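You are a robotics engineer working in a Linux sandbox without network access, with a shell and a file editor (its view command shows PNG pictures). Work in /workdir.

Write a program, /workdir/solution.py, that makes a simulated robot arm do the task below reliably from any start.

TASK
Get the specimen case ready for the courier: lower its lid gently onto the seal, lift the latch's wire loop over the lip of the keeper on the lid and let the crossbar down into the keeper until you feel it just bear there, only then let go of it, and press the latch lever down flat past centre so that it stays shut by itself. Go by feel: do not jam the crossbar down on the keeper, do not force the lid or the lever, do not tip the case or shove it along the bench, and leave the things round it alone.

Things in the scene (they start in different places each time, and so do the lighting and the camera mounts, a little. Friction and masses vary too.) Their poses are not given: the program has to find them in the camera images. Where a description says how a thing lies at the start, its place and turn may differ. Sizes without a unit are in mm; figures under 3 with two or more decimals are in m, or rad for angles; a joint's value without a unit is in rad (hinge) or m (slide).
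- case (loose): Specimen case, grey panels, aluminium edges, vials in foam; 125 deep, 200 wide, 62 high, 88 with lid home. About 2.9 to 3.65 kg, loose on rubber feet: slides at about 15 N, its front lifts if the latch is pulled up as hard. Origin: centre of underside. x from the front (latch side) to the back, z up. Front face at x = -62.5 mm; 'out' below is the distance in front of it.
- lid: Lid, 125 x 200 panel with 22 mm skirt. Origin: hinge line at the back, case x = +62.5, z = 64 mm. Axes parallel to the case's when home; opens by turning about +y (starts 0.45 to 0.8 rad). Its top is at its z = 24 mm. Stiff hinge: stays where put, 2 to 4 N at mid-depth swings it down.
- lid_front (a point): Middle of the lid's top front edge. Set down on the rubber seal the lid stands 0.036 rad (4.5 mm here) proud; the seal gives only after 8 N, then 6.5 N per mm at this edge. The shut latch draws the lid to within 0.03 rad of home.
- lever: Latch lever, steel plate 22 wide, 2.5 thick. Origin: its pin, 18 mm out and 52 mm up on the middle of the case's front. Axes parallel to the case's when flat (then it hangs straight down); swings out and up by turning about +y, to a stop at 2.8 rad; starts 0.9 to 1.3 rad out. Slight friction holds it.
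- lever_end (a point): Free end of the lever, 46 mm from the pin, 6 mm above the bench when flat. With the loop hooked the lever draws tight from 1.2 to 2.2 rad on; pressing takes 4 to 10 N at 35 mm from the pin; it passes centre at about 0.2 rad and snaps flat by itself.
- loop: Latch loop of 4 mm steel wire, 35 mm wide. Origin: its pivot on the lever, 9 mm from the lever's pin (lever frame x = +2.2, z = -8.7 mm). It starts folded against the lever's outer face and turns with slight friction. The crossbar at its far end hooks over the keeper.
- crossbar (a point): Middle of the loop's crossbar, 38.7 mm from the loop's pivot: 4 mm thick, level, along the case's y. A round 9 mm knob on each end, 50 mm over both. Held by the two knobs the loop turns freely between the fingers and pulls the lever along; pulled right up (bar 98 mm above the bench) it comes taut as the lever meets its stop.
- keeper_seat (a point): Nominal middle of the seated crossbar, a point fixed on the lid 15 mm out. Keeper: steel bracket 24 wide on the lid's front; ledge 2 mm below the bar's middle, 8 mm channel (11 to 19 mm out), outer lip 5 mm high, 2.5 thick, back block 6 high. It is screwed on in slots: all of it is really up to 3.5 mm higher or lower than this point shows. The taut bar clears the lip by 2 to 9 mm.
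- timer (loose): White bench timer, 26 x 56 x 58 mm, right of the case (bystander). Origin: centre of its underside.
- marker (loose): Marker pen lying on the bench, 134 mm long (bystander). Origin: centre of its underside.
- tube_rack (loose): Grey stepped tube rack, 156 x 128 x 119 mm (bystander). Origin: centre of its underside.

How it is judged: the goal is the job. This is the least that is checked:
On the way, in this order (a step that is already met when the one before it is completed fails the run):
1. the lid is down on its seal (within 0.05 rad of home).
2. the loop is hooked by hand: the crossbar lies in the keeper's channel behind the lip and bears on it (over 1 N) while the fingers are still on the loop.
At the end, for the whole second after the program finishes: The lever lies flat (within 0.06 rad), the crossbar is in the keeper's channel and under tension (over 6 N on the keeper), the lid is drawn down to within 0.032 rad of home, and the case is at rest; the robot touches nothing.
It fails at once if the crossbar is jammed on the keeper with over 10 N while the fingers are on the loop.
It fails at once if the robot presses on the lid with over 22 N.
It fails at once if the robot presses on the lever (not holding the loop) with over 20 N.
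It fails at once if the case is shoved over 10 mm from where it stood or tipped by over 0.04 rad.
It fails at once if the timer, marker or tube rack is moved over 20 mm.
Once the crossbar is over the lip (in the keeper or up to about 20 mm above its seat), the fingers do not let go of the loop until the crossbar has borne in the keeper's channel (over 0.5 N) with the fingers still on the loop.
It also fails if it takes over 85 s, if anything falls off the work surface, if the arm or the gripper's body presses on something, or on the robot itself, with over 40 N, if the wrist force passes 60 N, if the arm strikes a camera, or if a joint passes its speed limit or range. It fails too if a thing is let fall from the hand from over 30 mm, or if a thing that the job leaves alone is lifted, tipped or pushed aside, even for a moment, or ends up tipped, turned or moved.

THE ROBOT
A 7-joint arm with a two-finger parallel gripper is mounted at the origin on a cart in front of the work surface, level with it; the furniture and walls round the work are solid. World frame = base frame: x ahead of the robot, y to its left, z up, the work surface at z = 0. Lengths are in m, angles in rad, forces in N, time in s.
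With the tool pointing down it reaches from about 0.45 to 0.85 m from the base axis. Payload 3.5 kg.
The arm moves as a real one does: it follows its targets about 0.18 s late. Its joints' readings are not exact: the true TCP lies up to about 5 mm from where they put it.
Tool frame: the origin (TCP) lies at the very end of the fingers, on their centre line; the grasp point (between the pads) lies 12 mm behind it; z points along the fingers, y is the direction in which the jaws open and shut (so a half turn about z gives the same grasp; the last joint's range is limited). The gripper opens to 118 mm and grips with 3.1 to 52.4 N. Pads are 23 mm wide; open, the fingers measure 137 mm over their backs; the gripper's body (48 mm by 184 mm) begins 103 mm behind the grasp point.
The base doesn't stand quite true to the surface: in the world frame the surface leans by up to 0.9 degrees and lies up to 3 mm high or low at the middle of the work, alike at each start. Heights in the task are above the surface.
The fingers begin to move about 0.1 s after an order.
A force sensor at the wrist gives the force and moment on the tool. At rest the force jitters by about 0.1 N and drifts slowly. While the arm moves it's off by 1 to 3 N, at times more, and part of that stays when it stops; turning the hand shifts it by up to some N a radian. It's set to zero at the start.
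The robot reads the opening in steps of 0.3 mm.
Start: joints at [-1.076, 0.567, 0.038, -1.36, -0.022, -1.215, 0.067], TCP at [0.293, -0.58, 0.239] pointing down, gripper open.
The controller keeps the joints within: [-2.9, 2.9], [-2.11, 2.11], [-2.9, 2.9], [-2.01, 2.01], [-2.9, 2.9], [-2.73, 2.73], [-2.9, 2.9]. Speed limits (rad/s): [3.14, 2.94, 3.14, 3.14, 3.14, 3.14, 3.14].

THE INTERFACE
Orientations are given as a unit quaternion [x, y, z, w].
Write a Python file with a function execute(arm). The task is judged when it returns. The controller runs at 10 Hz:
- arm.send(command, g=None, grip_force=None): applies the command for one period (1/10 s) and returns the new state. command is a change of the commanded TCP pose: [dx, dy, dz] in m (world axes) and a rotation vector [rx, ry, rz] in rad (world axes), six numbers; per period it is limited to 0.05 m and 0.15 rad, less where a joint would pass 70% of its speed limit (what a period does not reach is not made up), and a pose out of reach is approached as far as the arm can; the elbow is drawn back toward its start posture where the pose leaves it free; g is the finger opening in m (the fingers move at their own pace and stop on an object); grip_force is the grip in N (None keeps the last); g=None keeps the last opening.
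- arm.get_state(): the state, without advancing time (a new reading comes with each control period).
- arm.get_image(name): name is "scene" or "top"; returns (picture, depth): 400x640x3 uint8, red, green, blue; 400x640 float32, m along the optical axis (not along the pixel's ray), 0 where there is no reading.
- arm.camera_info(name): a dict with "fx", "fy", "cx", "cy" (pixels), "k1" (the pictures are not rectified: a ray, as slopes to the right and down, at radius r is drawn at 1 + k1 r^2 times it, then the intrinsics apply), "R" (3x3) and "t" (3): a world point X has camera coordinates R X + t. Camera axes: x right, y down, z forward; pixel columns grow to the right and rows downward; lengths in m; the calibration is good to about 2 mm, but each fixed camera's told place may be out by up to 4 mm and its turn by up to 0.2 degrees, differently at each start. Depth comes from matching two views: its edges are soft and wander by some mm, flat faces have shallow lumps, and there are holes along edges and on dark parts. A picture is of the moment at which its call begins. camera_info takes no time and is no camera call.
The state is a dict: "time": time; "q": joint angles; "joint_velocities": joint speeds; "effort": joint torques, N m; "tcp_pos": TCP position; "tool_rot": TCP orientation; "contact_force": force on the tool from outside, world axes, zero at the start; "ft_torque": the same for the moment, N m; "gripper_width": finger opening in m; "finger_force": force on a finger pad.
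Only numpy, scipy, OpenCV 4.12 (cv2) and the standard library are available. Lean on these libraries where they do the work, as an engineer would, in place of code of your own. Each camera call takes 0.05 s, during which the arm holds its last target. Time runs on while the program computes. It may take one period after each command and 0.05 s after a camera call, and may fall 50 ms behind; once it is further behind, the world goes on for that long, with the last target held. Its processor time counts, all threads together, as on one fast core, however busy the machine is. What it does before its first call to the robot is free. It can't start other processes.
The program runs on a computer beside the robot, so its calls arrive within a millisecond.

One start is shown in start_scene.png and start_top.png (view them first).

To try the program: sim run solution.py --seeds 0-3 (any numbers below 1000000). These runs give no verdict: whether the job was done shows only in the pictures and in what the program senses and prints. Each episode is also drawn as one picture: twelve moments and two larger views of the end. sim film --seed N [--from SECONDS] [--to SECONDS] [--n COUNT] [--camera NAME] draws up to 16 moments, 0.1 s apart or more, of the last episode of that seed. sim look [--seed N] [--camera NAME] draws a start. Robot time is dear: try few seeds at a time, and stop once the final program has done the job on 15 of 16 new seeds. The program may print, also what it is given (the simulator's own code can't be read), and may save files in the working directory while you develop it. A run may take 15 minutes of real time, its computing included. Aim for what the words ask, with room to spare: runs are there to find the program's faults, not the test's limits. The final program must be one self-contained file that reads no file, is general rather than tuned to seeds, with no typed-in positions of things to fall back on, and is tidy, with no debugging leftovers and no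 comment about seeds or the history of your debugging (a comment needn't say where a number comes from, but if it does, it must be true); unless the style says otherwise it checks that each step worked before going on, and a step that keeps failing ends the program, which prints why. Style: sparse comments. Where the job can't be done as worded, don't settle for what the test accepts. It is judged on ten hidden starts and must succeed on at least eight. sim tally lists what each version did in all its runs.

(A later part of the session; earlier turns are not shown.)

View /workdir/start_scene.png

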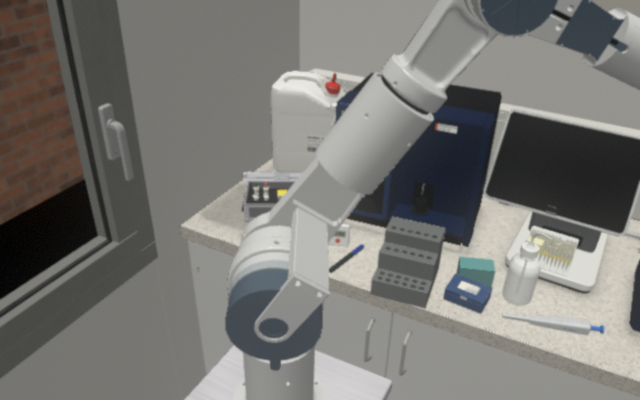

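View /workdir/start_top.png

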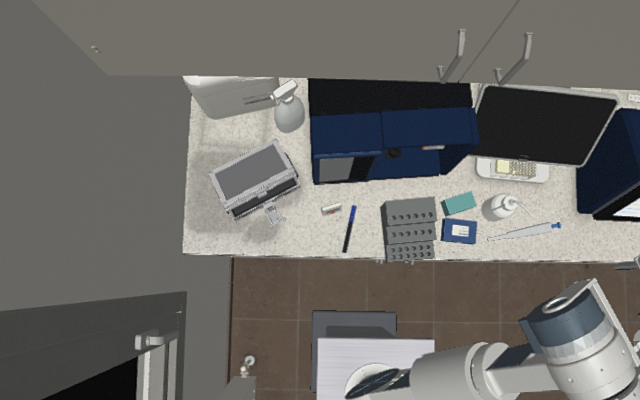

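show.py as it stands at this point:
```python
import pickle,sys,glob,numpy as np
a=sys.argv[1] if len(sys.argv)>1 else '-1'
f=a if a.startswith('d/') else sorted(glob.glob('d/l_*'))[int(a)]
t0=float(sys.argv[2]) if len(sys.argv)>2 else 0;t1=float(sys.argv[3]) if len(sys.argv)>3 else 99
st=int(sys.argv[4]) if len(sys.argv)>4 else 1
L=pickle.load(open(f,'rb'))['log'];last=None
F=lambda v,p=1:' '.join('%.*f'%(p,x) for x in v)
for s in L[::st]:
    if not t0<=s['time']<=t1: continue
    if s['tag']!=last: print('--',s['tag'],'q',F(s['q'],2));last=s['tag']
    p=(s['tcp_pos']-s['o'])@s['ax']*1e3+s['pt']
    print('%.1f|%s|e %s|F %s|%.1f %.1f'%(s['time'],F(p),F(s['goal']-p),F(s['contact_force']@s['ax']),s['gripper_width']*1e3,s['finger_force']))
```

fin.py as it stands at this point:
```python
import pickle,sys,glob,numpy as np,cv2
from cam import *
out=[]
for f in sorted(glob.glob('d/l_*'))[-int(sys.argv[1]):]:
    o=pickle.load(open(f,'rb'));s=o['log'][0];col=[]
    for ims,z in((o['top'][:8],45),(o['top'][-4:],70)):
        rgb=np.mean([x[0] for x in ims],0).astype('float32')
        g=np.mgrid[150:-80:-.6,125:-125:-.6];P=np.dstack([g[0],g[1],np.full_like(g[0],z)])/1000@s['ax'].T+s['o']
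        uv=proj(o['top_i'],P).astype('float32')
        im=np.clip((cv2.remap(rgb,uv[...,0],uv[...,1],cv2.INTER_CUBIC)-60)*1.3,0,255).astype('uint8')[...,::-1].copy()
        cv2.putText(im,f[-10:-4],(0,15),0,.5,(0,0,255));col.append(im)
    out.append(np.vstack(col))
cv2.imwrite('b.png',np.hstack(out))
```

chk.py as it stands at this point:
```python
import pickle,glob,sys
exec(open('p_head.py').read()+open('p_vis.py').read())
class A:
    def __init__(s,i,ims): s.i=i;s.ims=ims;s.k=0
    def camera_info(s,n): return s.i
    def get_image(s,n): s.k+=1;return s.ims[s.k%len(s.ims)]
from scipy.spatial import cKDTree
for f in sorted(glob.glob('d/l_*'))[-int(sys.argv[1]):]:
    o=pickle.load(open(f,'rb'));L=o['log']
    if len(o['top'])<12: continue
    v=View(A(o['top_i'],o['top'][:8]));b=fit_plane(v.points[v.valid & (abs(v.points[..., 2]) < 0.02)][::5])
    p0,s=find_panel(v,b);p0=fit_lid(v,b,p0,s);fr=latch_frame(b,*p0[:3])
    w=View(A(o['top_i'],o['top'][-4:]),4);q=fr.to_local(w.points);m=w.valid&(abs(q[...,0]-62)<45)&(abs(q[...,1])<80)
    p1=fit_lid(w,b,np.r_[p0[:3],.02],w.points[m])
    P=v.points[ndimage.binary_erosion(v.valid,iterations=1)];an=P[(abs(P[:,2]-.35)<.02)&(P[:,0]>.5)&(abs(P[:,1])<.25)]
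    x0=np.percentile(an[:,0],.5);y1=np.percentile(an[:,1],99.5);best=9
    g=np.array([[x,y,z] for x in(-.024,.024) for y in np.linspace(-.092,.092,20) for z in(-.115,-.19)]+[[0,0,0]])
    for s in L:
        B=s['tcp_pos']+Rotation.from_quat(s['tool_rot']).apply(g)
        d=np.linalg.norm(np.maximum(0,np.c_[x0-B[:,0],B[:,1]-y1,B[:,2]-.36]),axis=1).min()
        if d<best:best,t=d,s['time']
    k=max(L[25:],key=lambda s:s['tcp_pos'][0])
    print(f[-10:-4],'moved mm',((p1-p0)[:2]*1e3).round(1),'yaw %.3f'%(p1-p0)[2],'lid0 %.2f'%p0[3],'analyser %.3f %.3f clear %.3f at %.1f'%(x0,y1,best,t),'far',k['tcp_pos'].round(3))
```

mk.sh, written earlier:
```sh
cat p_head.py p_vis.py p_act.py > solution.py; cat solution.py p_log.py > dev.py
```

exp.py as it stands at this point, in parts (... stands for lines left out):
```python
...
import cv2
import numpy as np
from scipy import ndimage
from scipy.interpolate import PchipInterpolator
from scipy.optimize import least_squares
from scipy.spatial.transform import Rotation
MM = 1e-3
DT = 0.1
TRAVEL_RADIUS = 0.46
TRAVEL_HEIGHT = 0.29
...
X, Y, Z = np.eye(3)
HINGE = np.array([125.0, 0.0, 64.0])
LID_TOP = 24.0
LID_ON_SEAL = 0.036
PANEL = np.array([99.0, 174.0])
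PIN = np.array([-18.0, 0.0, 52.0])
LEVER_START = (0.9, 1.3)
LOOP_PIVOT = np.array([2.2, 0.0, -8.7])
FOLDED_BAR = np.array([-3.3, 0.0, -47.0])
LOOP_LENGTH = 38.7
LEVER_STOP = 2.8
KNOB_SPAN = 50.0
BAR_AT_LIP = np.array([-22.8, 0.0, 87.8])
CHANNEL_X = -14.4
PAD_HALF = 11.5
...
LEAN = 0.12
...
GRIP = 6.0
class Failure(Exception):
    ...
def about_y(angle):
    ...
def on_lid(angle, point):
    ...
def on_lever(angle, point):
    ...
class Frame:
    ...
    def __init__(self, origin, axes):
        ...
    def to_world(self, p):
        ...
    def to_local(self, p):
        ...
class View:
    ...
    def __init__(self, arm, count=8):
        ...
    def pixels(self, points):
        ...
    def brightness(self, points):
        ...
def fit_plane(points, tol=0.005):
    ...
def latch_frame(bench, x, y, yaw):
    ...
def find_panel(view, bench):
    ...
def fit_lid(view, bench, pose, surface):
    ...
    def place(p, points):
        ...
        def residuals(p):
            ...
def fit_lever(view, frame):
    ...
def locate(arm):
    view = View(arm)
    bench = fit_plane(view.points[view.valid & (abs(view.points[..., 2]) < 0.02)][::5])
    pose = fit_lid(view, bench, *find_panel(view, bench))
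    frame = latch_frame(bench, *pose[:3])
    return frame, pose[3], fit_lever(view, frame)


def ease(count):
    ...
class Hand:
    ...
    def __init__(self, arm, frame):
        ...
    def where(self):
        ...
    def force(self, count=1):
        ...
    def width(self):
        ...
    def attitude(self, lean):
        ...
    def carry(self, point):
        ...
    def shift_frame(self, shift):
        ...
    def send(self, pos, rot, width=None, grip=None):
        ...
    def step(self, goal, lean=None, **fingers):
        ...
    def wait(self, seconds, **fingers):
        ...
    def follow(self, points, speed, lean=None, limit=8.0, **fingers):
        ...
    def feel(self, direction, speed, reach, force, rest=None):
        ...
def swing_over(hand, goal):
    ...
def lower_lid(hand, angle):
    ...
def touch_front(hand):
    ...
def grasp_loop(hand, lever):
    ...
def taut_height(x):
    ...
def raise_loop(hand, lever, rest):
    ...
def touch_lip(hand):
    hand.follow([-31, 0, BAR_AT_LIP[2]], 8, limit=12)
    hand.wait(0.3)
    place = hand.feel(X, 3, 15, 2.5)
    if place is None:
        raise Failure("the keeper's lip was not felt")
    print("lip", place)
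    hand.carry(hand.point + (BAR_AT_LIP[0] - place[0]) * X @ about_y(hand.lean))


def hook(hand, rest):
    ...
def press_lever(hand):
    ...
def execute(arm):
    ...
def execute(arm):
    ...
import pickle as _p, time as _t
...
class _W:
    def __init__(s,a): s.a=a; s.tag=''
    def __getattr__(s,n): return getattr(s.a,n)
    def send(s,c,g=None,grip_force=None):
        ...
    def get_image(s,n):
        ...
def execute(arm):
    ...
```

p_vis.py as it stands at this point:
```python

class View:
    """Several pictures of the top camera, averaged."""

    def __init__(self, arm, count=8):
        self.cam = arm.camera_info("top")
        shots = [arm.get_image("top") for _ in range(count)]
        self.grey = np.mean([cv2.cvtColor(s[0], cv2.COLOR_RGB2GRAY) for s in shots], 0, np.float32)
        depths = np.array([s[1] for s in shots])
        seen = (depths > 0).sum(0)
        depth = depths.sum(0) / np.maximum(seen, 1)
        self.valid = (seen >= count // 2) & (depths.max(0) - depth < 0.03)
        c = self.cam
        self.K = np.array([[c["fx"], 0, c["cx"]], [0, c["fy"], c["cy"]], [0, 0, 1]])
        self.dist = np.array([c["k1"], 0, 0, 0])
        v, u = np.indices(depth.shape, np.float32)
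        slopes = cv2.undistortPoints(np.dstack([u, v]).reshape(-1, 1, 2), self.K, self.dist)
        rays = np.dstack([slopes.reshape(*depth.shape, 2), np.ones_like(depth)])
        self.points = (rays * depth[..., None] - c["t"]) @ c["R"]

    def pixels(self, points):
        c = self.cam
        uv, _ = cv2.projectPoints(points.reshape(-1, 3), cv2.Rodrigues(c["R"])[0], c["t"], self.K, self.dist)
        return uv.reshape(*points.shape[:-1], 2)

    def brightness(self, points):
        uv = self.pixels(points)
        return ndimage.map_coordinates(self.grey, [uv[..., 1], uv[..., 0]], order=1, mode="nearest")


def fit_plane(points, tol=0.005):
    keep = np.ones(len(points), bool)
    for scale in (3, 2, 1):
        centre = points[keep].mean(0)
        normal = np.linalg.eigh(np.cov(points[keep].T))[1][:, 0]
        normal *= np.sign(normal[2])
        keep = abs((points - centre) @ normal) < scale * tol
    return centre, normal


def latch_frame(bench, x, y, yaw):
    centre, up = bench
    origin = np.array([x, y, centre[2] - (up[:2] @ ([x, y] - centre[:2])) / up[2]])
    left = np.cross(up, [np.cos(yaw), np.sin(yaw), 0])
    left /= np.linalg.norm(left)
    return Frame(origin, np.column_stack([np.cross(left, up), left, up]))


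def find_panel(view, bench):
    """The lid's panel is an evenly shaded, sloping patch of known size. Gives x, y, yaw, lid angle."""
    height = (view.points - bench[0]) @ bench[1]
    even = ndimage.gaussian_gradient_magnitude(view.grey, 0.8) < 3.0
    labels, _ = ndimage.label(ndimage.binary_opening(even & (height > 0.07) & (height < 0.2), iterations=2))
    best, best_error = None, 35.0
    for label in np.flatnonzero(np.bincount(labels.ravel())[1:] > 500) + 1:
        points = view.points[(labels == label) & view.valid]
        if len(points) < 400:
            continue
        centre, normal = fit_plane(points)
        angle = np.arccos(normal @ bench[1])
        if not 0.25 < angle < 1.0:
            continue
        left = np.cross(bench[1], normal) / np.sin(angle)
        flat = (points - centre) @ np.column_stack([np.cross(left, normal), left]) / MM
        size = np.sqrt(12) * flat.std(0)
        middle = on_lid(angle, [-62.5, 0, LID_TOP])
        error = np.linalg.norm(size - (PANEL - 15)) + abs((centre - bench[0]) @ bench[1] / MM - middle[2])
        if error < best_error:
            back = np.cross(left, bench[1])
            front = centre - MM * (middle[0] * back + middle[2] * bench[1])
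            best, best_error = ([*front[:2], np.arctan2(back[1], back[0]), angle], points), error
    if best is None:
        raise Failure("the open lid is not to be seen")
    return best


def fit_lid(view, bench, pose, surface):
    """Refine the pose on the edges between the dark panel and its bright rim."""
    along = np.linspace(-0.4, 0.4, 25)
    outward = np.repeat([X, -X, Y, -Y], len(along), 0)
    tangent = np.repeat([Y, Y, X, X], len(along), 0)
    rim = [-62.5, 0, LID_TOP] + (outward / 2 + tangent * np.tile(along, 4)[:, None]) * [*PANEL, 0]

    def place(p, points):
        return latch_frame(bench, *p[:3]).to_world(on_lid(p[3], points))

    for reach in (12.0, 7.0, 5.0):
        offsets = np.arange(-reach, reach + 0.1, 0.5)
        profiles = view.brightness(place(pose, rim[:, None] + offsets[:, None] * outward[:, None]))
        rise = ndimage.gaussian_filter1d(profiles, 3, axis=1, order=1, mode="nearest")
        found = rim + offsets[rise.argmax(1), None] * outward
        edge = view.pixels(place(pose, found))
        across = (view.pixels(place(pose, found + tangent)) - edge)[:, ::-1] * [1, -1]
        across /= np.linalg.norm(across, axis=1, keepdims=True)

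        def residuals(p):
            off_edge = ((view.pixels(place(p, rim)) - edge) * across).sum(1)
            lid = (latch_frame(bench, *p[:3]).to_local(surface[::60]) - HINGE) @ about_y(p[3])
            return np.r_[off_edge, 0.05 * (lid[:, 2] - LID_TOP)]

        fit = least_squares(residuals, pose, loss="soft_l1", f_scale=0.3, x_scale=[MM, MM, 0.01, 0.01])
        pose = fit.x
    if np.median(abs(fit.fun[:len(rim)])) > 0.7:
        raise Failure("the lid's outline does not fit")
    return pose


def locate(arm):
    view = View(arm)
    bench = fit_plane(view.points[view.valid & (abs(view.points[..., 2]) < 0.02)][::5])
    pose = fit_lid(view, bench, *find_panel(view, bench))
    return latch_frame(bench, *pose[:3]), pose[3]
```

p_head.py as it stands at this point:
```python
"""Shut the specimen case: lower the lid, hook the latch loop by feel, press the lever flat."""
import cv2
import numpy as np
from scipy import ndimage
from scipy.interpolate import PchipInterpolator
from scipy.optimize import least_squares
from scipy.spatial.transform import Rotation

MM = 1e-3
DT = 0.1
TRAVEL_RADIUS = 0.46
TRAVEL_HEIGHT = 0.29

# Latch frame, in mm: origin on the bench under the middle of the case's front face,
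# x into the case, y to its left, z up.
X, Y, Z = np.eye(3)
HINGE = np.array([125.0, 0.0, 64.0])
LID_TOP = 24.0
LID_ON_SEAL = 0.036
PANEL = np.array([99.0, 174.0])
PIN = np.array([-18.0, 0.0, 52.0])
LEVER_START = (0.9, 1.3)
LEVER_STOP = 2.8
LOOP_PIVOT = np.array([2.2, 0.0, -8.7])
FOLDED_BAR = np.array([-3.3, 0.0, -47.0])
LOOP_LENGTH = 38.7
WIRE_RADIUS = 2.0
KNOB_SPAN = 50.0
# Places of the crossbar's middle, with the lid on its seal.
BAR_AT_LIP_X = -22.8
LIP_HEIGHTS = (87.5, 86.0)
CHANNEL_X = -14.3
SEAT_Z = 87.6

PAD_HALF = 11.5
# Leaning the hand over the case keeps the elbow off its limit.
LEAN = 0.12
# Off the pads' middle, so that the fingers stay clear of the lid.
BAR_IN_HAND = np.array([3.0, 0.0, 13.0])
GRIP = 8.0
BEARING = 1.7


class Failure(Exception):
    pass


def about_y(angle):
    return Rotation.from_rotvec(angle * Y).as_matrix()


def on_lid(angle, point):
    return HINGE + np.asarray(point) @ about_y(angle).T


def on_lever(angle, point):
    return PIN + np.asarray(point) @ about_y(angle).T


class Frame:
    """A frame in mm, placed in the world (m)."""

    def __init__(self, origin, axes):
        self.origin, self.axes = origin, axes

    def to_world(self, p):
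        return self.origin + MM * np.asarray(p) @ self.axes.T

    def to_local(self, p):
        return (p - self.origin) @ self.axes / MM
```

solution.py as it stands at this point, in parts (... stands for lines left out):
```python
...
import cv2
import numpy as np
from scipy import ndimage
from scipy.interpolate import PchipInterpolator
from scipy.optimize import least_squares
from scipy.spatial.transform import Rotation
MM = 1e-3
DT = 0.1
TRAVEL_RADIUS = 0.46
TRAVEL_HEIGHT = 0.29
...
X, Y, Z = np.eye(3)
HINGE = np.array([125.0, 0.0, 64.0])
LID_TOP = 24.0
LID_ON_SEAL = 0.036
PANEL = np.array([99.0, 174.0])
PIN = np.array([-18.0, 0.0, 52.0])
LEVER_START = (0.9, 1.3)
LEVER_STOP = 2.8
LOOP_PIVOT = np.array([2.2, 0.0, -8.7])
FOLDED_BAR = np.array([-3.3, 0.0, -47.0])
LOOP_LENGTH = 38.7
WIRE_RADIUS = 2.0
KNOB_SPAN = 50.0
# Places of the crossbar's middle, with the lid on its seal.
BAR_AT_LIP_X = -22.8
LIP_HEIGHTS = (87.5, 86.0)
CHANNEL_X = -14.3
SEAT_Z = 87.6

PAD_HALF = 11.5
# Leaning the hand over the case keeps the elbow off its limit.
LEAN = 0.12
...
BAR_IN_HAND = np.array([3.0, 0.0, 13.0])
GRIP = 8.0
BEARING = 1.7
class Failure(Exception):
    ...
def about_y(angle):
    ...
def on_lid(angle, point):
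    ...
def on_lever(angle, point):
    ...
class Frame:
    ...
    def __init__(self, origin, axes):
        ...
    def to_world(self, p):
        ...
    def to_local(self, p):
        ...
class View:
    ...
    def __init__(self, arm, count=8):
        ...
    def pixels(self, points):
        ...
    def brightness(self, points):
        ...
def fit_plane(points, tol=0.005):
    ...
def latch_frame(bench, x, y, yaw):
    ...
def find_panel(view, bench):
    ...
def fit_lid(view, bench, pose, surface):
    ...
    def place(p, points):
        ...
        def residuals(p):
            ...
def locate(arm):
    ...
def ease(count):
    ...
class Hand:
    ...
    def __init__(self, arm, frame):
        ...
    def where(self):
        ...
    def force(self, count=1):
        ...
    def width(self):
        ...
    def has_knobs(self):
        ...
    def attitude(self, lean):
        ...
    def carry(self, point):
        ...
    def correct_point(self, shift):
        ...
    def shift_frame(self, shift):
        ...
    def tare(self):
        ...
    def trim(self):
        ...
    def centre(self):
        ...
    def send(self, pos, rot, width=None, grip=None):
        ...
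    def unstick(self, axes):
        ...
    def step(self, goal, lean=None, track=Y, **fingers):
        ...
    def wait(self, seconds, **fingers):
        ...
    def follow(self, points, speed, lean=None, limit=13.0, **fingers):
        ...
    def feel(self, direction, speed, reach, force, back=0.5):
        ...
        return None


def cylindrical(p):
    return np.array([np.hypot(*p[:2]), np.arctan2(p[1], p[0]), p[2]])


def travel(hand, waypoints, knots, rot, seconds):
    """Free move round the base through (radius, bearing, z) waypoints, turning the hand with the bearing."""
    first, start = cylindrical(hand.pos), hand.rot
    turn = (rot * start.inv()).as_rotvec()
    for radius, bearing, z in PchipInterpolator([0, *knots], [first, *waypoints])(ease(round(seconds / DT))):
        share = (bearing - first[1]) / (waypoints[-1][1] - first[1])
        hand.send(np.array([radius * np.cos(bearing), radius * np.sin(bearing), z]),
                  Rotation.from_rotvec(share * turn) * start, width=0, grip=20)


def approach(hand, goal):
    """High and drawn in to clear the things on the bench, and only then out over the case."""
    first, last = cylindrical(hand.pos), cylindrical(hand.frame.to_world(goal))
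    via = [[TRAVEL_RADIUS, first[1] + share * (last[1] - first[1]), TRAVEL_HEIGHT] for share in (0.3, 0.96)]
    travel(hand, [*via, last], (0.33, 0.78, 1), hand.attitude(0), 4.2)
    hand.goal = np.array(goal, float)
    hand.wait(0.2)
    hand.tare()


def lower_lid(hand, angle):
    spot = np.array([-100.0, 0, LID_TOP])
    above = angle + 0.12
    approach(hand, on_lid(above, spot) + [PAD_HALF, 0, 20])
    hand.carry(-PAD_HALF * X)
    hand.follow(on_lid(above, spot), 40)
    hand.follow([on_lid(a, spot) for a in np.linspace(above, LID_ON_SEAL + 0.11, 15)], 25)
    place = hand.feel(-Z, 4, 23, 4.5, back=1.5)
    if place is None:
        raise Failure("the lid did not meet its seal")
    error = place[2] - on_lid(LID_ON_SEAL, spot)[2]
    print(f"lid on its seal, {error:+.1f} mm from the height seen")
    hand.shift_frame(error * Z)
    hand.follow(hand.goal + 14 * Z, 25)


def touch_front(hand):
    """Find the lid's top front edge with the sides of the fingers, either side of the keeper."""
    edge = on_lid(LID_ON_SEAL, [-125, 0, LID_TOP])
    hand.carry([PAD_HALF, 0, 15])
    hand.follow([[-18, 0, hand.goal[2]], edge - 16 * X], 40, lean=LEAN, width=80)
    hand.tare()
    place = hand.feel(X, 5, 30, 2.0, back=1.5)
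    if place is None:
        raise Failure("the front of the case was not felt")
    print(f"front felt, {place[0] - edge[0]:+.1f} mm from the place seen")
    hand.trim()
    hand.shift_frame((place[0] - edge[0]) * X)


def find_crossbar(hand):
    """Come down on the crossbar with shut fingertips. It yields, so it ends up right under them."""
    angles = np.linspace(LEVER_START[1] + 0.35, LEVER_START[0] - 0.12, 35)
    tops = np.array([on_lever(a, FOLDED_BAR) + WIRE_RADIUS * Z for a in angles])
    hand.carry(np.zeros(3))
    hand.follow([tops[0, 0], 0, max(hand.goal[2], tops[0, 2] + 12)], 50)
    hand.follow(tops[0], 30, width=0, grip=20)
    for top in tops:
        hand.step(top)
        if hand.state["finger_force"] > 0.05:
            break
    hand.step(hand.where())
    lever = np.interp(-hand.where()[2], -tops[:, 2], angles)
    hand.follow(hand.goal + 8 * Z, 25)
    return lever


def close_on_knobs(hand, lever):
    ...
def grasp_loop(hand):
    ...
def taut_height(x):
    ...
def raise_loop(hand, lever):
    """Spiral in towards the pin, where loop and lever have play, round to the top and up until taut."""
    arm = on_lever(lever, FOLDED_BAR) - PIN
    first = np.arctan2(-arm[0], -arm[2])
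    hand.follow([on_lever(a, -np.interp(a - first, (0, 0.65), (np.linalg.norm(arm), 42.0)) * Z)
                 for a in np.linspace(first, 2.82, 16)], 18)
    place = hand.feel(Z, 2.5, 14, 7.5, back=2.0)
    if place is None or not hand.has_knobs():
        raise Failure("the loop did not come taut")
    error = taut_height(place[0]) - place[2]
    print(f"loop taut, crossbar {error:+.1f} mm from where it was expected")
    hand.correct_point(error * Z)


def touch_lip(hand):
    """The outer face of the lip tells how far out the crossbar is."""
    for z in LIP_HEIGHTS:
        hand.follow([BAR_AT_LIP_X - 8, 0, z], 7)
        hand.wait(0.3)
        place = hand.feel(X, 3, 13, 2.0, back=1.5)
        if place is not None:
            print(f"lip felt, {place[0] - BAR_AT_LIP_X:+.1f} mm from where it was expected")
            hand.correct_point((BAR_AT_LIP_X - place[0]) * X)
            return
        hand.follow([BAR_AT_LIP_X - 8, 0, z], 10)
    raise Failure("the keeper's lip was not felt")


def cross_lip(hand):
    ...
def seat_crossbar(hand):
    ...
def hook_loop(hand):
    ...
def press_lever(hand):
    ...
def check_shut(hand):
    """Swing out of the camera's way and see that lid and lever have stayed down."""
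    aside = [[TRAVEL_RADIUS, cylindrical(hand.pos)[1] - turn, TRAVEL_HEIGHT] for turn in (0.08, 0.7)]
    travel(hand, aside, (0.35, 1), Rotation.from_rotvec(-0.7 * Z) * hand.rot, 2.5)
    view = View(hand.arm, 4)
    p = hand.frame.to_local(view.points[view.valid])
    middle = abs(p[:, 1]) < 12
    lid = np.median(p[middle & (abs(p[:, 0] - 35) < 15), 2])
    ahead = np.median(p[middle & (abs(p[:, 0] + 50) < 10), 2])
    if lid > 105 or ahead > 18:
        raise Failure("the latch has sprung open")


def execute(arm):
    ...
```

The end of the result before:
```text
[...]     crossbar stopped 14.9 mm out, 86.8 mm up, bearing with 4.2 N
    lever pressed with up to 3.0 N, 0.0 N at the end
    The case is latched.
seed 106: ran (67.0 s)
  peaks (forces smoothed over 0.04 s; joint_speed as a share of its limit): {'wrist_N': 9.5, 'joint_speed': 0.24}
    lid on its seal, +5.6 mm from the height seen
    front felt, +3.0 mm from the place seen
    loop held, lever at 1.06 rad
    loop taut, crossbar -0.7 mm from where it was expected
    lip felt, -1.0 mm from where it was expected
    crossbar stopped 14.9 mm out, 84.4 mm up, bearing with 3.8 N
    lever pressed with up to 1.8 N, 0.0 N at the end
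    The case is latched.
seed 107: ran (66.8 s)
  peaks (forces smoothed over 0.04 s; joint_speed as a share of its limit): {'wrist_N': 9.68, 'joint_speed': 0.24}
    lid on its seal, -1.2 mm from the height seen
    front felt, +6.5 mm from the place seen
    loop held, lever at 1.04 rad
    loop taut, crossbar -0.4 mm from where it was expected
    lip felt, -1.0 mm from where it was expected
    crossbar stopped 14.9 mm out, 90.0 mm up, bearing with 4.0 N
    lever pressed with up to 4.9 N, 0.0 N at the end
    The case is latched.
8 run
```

```bash
cd /workdir; python3 - <<'E'
s=open('p_act.py').read()
def rep(a,b):
    global s
    assert a in s,a
    s=s.replace(a,b)
rep("LID_ON_SEAL + 0.11, 15)], 25)","LID_ON_SEAL + 0.16, 15)], 25)")
rep("hand.feel(-Z, 4, 23, 4.5","hand.feel(-Z, 4, 29, 4.5")
rep("    hand.carry(np.zeros(3))\n","    hand.carry(4 * X)\n")
rep('''    hand.follow([on_lever(a, -np.interp(a - first, (0, 0.65), (np.linalg.norm(arm), 42.0)) * Z)
                 for a in np.linspace(first, 2.82, 16)], 18)
''','''    radius = 42.0
    last = np.pi - np.arcsin((PIN[0] - RAISED_X) / radius)
    hand.follow([on_lever(a, -np.interp(a - first, (0, 0.65), (np.linalg.norm(arm), radius)) * Z)
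                 for a in np.linspace(first, last, 16)], 18)
''')
rep('''            print(f"lip felt, {place[0] - BAR_AT_LIP_X:+.1f} mm from where it was expected")
            hand.correct_point((BAR_AT_LIP_X - place[0]) * X)
''','''            error = BAR_AT_LIP_X - place[0]
            print(f"lip felt, {-error:+.1f} mm from where it was expected")
            hand.correct_point(error * X + (taut_height(RAISED_X + error) - taut_height(RAISED_X)) * Z)
''')
s=s.replace("[BAR_AT_LIP_X - 8, 0, z]","[RAISED_X, 0, z]")
rep("The outer face of the lip tells how far out the crossbar is.","The lip's outer face tells how far out the crossbar is, and so how high it really came taut.")
rep("hand.feel(X, 3, 15" if "hand.feel(X, 3, 15" in s else "hand.feel(X, 3, 13","hand.feel(X, 3, 13")
open('p_act.py','w').write(s)
E
sed -i 's/^BAR_AT_LIP_X/RAISED_X = -31.0\nBAR_AT_LIP_X/; s/^BAR_IN_HAND = .*/BAR_IN_HAND = np.array([2.0, 0.0, 13.0])/' p_head.py; sh mk.sh; sim run solution.py --seeds 200-207 | grep -v -e printed
```

```text
seed 200: ran (66.97 s, 0.07 s of it while the program computed)
  peaks (forces smoothed over 0.04 s; joint_speed as a share of its limit): {'wrist_N': 9.66, 'joint_speed': 0.25}
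    lid on its seal, +1.2 mm from the height seen
    front felt, +2.2 mm from the place seen
    loop held, lever at 1.23 rad
    loop taut, crossbar -0.5 mm from where it was expected
    lip felt, -1.8 mm from where it was expected
    crossbar stopped 14.9 mm out, 86.4 mm up, bearing with 3.5 N
    lever pressed with up to 2.4 N, 0.0 N at the end
    The case is latched.
seed 201: ran (65.47 s, 0.07 s of it while the program computed)
  peaks (forces smoothed over 0.04 s; joint_speed as a share of its limit): {'wrist_N': 8.55, 'joint_speed': 0.24}
    lid on its seal, +7.2 mm from the height seen
    front felt, -1.2 mm from the place seen
    loop held, lever at 1.23 rad
    loop taut, crossbar -1.0 mm from where it was expected
    lip felt, -1.4 mm from where it was expected
    crossbar stopped 15.0 mm out, 87.1 mm up, bearing with 4.5 N
    lever pressed with up to 3.0 N, 0.0 N at the end
    The case is latched.
seed 202: ran (67.27 s, 0.07 s of it while the program computed)
  peaks (forces smoothed over 0.04 s; joint_speed as a share of its limit): {'wrist_N': 9.37, 'joint_speed': 0.24}
    lid on its seal, -6.2 mm from the height seen
    front felt, +1.0 mm from the place seen
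    loop held, lever at 1.18 rad
    loop taut, crossbar -0.5 mm from where it was expected
    lip felt, -1.2 mm from where it was expected
    crossbar stopped 14.9 mm out, 89.1 mm up, bearing with 4.9 N
    lever pressed with up to 4.1 N, 0.0 N at the end
    The case is latched.
seed 203: ran (64.87 s, 0.07 s of it while the program computed)
  peaks (forces smoothed over 0.04 s; joint_speed as a share of its limit): {'wrist_N': 9.57, 'joint_speed': 0.24}
    lid on its seal, +4.1 mm from the height seen
    front felt, -1.6 mm from the place seen
    loop held, lever at 1.23 rad
    loop taut, crossbar -0.7 mm from where it was expected
    lip felt, -1.5 mm from where it was expected
    crossbar stopped 15.0 mm out, 86.3 mm up, bearing with 3.7 N
    lever pressed with up to 2.6 N, 0.0 N at the end
    The case is latched.
seed 204: ran (65.0 s)
  peaks (forces smoothed over 0.04 s; joint_speed as a share of its limit): {'wrist_N': 11.39, 'joint_speed': 0.25}
    lid on its seal, +11.8 mm from the height seen
    front felt, -2.4 mm from the place seen
    loop held, lever at 1.12 rad
    loop taut, crossbar -0.6 mm from where it was expected
    lip felt, -2.4 mm from where it was expected
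    crossbar stopped 14.9 mm out, 85.5 mm up, bearing with 4.4 N
    lever pressed with up to 2.0 N, 0.0 N at the end
    The case is latched.
seed 205: ran (69.86 s, 0.06 s of it while the program computed)
  peaks (forces smoothed over 0.04 s; joint_speed as a share of its limit): {'wrist_N': 9.56, 'joint_speed': 0.24}
    lid on its seal, +0.6 mm from the height seen
    front felt, +2.0 mm from the place seen
    loop held, lever at 1.06 rad
    loop taut, crossbar -0.9 mm from where it was expected
    lip felt, -0.7 mm from where it was expected
    crossbar stopped 14.9 mm out, 83.9 mm up, bearing with 3.8 N
    lever pressed with up to 1.5 N, 0.0 N at the end
    The case is latched.
seed 206: ran (65.37 s, 0.07 s of it while the program computed)
  peaks (forces smoothed over 0.04 s; joint_speed as a share of its limit): {'wrist_N': 10.45, 'joint_speed': 0.24}
    lid on its seal, +8.8 mm from the height seen
    front felt, +0.5 mm from the place seen
    loop held, lever at 1.06 rad
    loop taut, crossbar -0.6 mm from where it was expected
    lip felt, -1.1 mm from where it was expected
    crossbar stopped 14.9 mm out, 89.5 mm up, bearing with 3.3 N
    lever pressed with up to 4.2 N, 0.0 N at the end
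    The case is latched.
seed 207: ran (22.77 s, 0.07 s of it while the program computed)
  peaks (forces smoothed over 0.04 s; joint_speed as a share of its limit): {'wrist_N': 7.81, 'joint_speed': 0.25}
    lid on its seal, +4.7 mm from the height seen
    Stopped: the front of the case was not felt
seed 200 drawn, picture: /workdir/pics/film_44_200.png
seed 201 drawn, picture: /workdir/pics/film_44_201.png
seed 202 drawn, picture: /workdir/pics/film_44_202.png
seed 203 drawn, picture: /workdir/pics/film_44_203.png
seed 204 drawn, picture: /workdir/pics/film_44_204.png
seed 205 drawn, picture: /workdir/pics/film_44_205.png
seed 206 drawn, picture: /workdir/pics/film_44_206.png
seed 207 drawn, picture: /workdir/pics/film_44_207.png
8 run
```

```bash
cd /workdir; sim run dev.py --seeds 207 | tail -5; python3 show.py -1 4 23 3; python3 fin.py 1
```

View /workdir/pics/film_44_207.png

View /workdir/b.png

```text
    lid on its seal, +4.7 mm from the height seen
    Stopped: the front of the case was not felt
    d/l_1799216396269.pkl
seed 207 drawn, picture: /workdir/pics/film_45_207.png
1 run
-- lower_lid/approach/travel/send q 0.37 0.37 0.40 -1.73 -0.15 -1.09 0.24
4.2|2.9 -14.5 224.8|e -633.4 -658.9 9.2|F 1.0 1.9 -0.2|0.3 0.0
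4.5|54.3 -7.6 192.3|e -684.8 -665.8 41.7|F 0.7 1.5 -1.0|0.3 0.0
-- lower_lid/approach/wait/step/send q 0.46 0.55 0.34 -1.56 -0.19 -1.07 0.25
4.8|80.6 -8.0 177.9|e 9.4 8.0 -2.2|F 0.3 2.4 -0.8|0.3 0.0
-- lower_lid/approach/tare/wait/step/send q 0.48 0.56 0.30 -1.54 -0.17 -1.07 0.23
5.1|83.9 -8.5 177.2|e 6.1 8.5 -1.5|F 0.0 1.9 -0.5|0.3 0.0
-- lower_lid/follow/step/send q 0.50 0.56 0.27 -1.54 -0.16 -1.07 0.21
5.4|72.6 -8.0 176.5|e 5.9 8.0 -2.3|F 0.3 1.3 -0.3|0.3 0.0
5.7|74.2 -7.8 170.4|e 4.3 7.8 -9.5|F 0.5 2.3 -0.3|0.3 0.0
6.0|73.9 -7.8 158.7|e 4.3 7.8 -3.1|F 0.9 1.5 -0.9|0.3 0.0
6.3|71.6 -7.9 156.0|e 3.6 7.9 -2.1|F -0.1 1.8 -0.2|0.3 0.0
6.6|66.5 -7.9 152.0|e 2.6 7.9 -1.6|F 0.9 1.8 2.4|0.3 1.0
6.9|60.0 -7.9 147.0|e 1.6 7.9 -2.0|F 1.9 1.6 -0.0|0.3 0.5
7.2|52.1 -7.9 142.4|e 1.5 7.9 -4.5|F 1.3 1.8 0.6|0.3 0.5
7.5|44.1 -7.9 135.1|e 1.9 7.9 -5.2|F 1.2 1.3 0.2|0.3 0.5
7.8|37.3 -7.9 127.5|e 2.6 7.9 -5.9|F 0.8 2.2 -0.1|0.3 0.4
8.1|32.3 -7.8 121.5|e 3.0 7.8 -7.2|F 1.2 1.7 0.6|0.3 0.3
8.4|28.0 -7.9 112.9|e 4.6 7.9 -3.9|F 0.8 1.8 -0.0|0.3 0.3
8.7|25.9 -7.9 108.6|e 5.6 7.9 -1.6|F 0.7 1.7 -0.1|0.3 0.2
-- lower_lid/feel/step/send q 0.65 0.59 0.05 -1.70 -0.03 -0.86 0.11
9.0|25.4 -7.9 107.2|e 6.2 7.9 -1.3|F 0.5 1.6 -0.3|0.3 0.2
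9.3|24.9 -7.9 105.7|e 6.7 7.9 -1.1|F 0.2 1.9 0.2|0.3 0.3
9.6|24.5 -7.9 104.3|e 7.1 7.9 -0.9|F 0.4 2.1 0.5|0.3 0.3
9.9|24.2 -8.0 103.0|e 7.4 8.0 -0.7|F 0.1 1.8 0.5|0.3 0.3
10.2|24.1 -8.1 101.7|e 7.5 8.1 -0.7|F -0.3 1.7 0.2|0.3 0.3
10.5|25.3 -8.0 101.1|e 6.3 8.0 -1.3|F -0.6 1.6 0.4|0.3 0.3
10.8|25.5 -7.9 100.0|e 6.1 7.9 -1.4|F -0.9 1.7 0.4|0.3 0.3
11.1|25.6 -7.9 98.8|e 6.0 7.9 -1.4|F -0.7 1.4 0.6|0.3 0.3
11.4|25.6 -7.9 97.6|e 5.9 7.9 -1.4|F -0.6 1.6 0.9|0.3 0.3
11.7|25.7 -7.9 96.5|e 5.8 7.9 -1.5|F -0.9 2.0 1.1|0.3 0.5
-- lower_lid/follow/step/send q 0.68 0.61 0.00 -1.69 0.01 -0.84 0.08
12.0|25.8 -7.9 91.7|e 5.8 7.9 2.4|F -3.1 2.0 2.7|0.3 1.4
12.3|25.8 -7.9 95.9|e 5.8 7.9 7.6|F 0.3 1.4 -0.4|0.3 0.0
-- touch_front/follow/step/send q 0.68 0.60 -0.00 -1.68 0.01 -0.87 0.08
12.6|48.9 -7.9 121.6|e 5.2 7.9 0.5|F 0.1 2.0 -0.3|0.3 0.0
12.9|48.2 -7.7 123.6|e -0.1 7.7 -1.5|F -0.3 1.9 -0.6|59.9 0.0
13.2|38.8 -7.8 123.5|e -2.5 7.8 -1.4|F 0.1 1.8 -0.9|80.0 0.0
13.5|24.1 -7.9 122.9|e -3.3 7.9 -0.8|F -0.3 1.7 -0.5|80.0 0.0
13.8|7.4 -7.9 122.7|e -4.0 7.9 -0.7|F 0.7 1.5 -0.7|80.0 0.0
14.1|-10.2 -7.9 122.7|e -3.8 7.9 -0.6|F 0.4 1.6 -0.9|80.0 0.0
14.4|-22.0 -7.8 121.2|e 5.1 7.8 -10.5|F 0.5 1.2 0.3|80.0 0.0
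14.7|-26.4 -8.1 105.5|e 10.7 8.1 -6.6|F 0.4 1.4 -0.3|80.0 0.0
15.0|-23.1 -8.3 96.3|e 8.0 8.3 -3.4|F 0.0 1.4 0.4|80.0 0.0
-- touch_front/tare/wait/step/send q 0.70 0.59 -0.02 -1.79 0.04 -0.89 0.06
15.3|-21.4 -8.1 93.4|e 6.4 8.1 -0.9|F -0.0 1.8 -0.4|80.0 0.0
-- touch_front/feel/step/send q 0.70 0.60 -0.02 -1.78 0.04 -0.89 0.06
15.6|-21.0 -7.9 93.3|e 6.5 7.9 -0.8|F 0.1 1.6 -0.5|80.0 0.0
15.9|-19.3 -7.7 93.1|e 6.2 7.7 -0.6|F 0.0 1.6 -0.2|80.0 0.0
16.2|-17.0 -7.4 93.0|e 5.5 7.4 -0.5|F 0.4 1.4 -0.9|80.0 0.0
16.5|-16.5 -7.3 93.1|e 6.4 7.3 -0.6|F 0.4 1.4 -0.6|80.0 0.0
16.8|-15.2 -7.2 93.1|e 6.7 7.2 -0.6|F 0.5 1.3 -0.2|80.0 0.0
17.1|-13.8 -7.0 93.1|e 6.8 7.0 -0.6|F 0.5 1.6 -0.6|80.0 0.0
17.4|-12.4 -7.1 93.2|e 6.8 7.1 -0.7|F 0.2 1.8 -0.8|80.0 0.0
17.7|-10.9 -7.7 93.2|e 6.9 7.7 -0.8|F 0.1 1.8 -0.6|80.0 0.0
18.0|-9.4 -8.2 93.2|e 6.9 8.2 -0.8|F 0.2 1.9 -0.3|80.0 0.0
18.3|-8.0 -8.3 93.3|e 6.9 8.3 -0.8|F 0.4 1.8 -0.4|80.0 0.0
18.6|-6.5 -8.4 93.3|e 7.0 8.4 -0.8|F 0.2 1.8 -0.8|80.0 0.0
18.9|-5.0 -9.0 93.4|e 6.9 9.0 -0.9|F 0.2 1.5 -0.4|80.0 0.0
19.2|-3.4 -8.0 93.2|e 6.8 8.0 -0.8|F 0.3 1.7 -0.9|80.0 0.0
19.5|-1.9 -7.9 93.2|e 6.8 7.9 -0.7|F 0.0 1.4 -0.6|80.0 0.0
19.8|-0.4 -7.9 93.2|e 6.8 7.9 -0.7|F 0.0 1.4 -0.4|80.0 0.0
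20.1|1.1 -7.9 93.2|e 6.8 7.9 -0.7|F 0.2 1.5 -0.6|80.0 0.0
20.4|2.6 -7.9 93.2|e 6.8 7.9 -0.7|F 0.6 1.7 -0.9|80.0 0.0
20.7|4.1 -7.9 93.2|e 6.8 7.9 -0.7|F 0.1 1.7 -0.8|80.0 0.0
21.0|5.6 -7.9 93.2|e 6.8 7.9 -0.7|F 0.7 1.4 -0.6|80.0 0.0
21.3|7.1 -7.9 93.2|e 6.8 7.9 -0.7|F 0.4 1.3 -0.2|80.0 0.0
```

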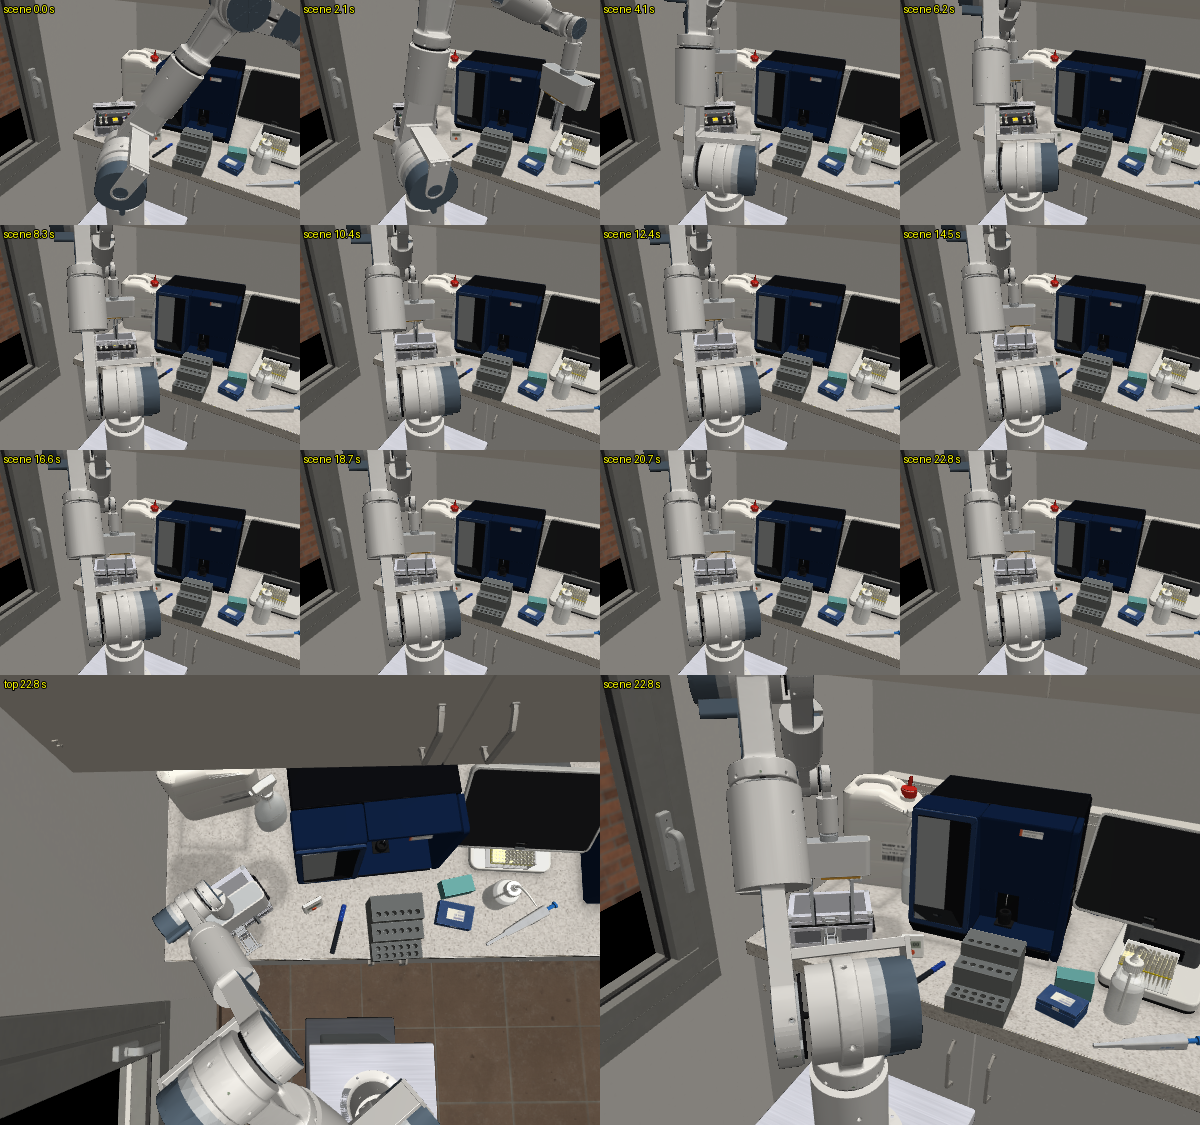

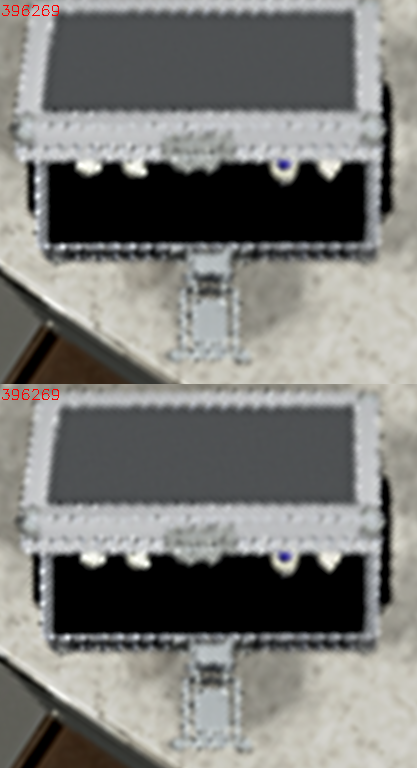

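```bash
cd /workdir; python3 - <<'E'
s=open('p_act.py').read()
def rep(a,b):
    global s
    assert a in s,a
    s=s.replace(a,b)
a=s.index("def travel");b=s.index("def approach")
s=s[:a]+'''def travel(hand, waypoints, knots, rot):
    """Free move round the base through (radius, bearing, z) waypoints, turning the hand with the bearing."""
    spline = PchipInterpolator([0, *knots], [cylindrical(hand.pos), *waypoints])
    for count in range(25, 100):
        radius, bearing, z = spline(np.r_[0, ease(count)]).T
        path = np.column_stack([radius * np.cos(bearing), radius * np.sin(bearing), z])
        if np.linalg.norm(np.diff(path, axis=0), axis=1).max() < MAX_STEP:
            break
    start = hand.rot
    turn = (rot * start.inv()).as_rotvec()
    shares = (bearing - bearing[0]) / (bearing[-1] - bearing[0])
    for pos, share in zip(path[1:], shares[1:]):
        hand.send(pos, Rotation.from_rotvec(share * turn) * start, width=0, grip=20)


'''+s[b:]
rep("hand.attitude(0), 4.2)","hand.attitude(0))")
rep("* hand.rot, 2.5)","* hand.rot)")
rep("(0.33, 0.78, 1)","(0.28, 0.8, 1)")
rep("[[-18, 0, hand.goal[2]], edge - 16 * X]","[[-20, 0, hand.goal[2]], edge - 18 * X]")
rep("hand.feel(X, 5, 30,","hand.feel(X, 5, 36,")
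rep('mm from the height seen','mm from where it was expected')
rep('mm from the place seen','mm from where it was expected')
open('p_act.py','w').write(s)
s=open('p_vis.py').read()
rep('''    return latch_frame(bench, *pose[:3]), pose[3]''','''    frame = latch_frame(bench, *pose[:3])
    # The bench's height as seen and its nominal z = 0 are each some mm out: take their mean.
    frame.origin[2] /= 2
    return frame, pose[3]''')
open('p_vis.py','w').write(s)
E
sed -i 's/^TRAVEL_RADIUS/MAX_STEP = 0.042\nTRAVEL_RADIUS/' p_head.py; sh mk.sh; sim run dev.py --seeds 207,204,5 | grep -v -e printed -e picture; python3 chk.py 3; python3 path.py 3; for k in 1 2 3; do python3 show.py -$k 16 17 5; done
```

```text
seed 207: ran (68.93 s, 0.13 s of it while the program computed)
  peaks (forces smoothed over 0.04 s; joint_speed as a share of its limit): {'wrist_N': 9.75, 'joint_speed': 0.21}
    lid on its seal, +5.5 mm from where it was expected
    front felt, +6.5 mm from where it was expected
    loop held, lever at 1.21 rad
    loop taut, crossbar -0.2 mm from where it was expected
    lip felt, -0.9 mm from where it was expected
    crossbar stopped 14.9 mm out, 85.3 mm up, bearing with 3.6 N
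    lever pressed with up to 2.1 N, 0.0 N at the end
    The case is latched.
    d/l_1799216517759.pkl
seed 204: ran (65.7 s, 0.1 s of it while the program computed)
  peaks (forces smoothed over 0.04 s; joint_speed as a share of its limit): {'wrist_N': 9.43, 'joint_speed': 0.21}
    lid on its seal, +9.0 mm from where it was expected
    front felt, -2.6 mm from where it was expected
    loop held, lever at 1.12 rad
    loop taut, crossbar -0.7 mm from where it was expected
    lip felt, -2.6 mm from where it was expected
    crossbar stopped 15.0 mm out, 85.3 mm up, bearing with 4.2 N
    lever pressed with up to 2.0 N, 0.0 N at the end
    The case is latched.
    d/l_1799216516171.pkl
seed 5: ran (68.74 s, 0.24 s of it while the program computed)
  peaks (forces smoothed over 0.04 s; joint_speed as a share of its limit): {'wrist_N': 9.53, 'joint_speed': 0.21}
    lid on its seal, +2.3 mm from where it was expected
    front felt, +1.2 mm from where it was expected
    loop held, lever at 1.15 rad
    loop taut, crossbar -0.4 mm from where it was expected
    lip felt, -0.5 mm from where it was expected
    crossbar stopped 14.9 mm out, 83.5 mm up, bearing with 4.2 N
    lever pressed with up to 1.4 N, 0.0 N at the end
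    The case is latched.
    d/l_1799216526989.pkl
3 run
516171 moved mm [ 0.  -0.6] yaw 0.005 lid0 0.46 analyser 0.579 0.176 clear 0.089 at 64.2 far [0.497 0.383 0.146]
517759 moved mm [0.2 0.1] yaw 0.002 lid0 0.75 analyser 0.569 0.178 clear 0.087 at 2.8 far [0.518 0.383 0.167]
526989 moved mm [0.7 0.5] yaw -0.001 lid0 0.48 analyser 0.574 0.182 clear 0.040 at 4.4 far [0.54  0.321 0.154]
516171 seat x -15.4 -13.7 cross z 97.2 98.0 side 8.3 q4 -1.958 q1 0.86 origin [ 0.434  0.352 -0.003] yaw 0.46
517759 seat x -15.3 -13.5 cross z 97.2 97.8 side 6.8 q4 -1.968 q1 0.79 origin [0.439 0.331 0.001] yaw 0.59
526989 seat x -15.2 -13.5 cross z 97.0 97.4 side 6.8 q4 -1.964 q1 0.69 origin [0.476 0.288 0.004] yaw 0.48
-- touch_front/feel/step/send q 0.60 0.62 -0.01 -1.74 0.04 -0.91 0.08
16.1|-12.9 0.3 93.1|e 0.3 -0.3 -0.6|F -1.6 -1.8 0.4|80.0 0.0
16.6|-10.9 0.6 93.1|e 0.8 -0.6 -0.7|F -1.2 -2.0 -0.0|80.0 0.0
-- touch_front/feel/step/send q 0.71 0.60 -0.02 -1.77 0.04 -0.90 0.08
16.1|-16.1 -0.1 93.2|e 0.6 0.1 -0.7|F 0.5 1.4 -0.2|80.0 0.0
16.6|-13.0 0.3 93.0|e -0.1 -0.3 -0.5|F 0.2 1.4 -0.4|80.0 0.0
-- touch_front/feel/step/send q 0.73 0.63 -0.00 -1.72 0.05 -0.92 0.24
16.1|-6.3 1.0 93.2|e 1.2 -1.0 -0.7|F -0.0 -1.0 -0.1|80.0 0.0
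16.6|-3.6 0.2 93.2|e 1.0 -0.2 -0.7|F -0.2 -0.4 0.0|80.0 0.0
```

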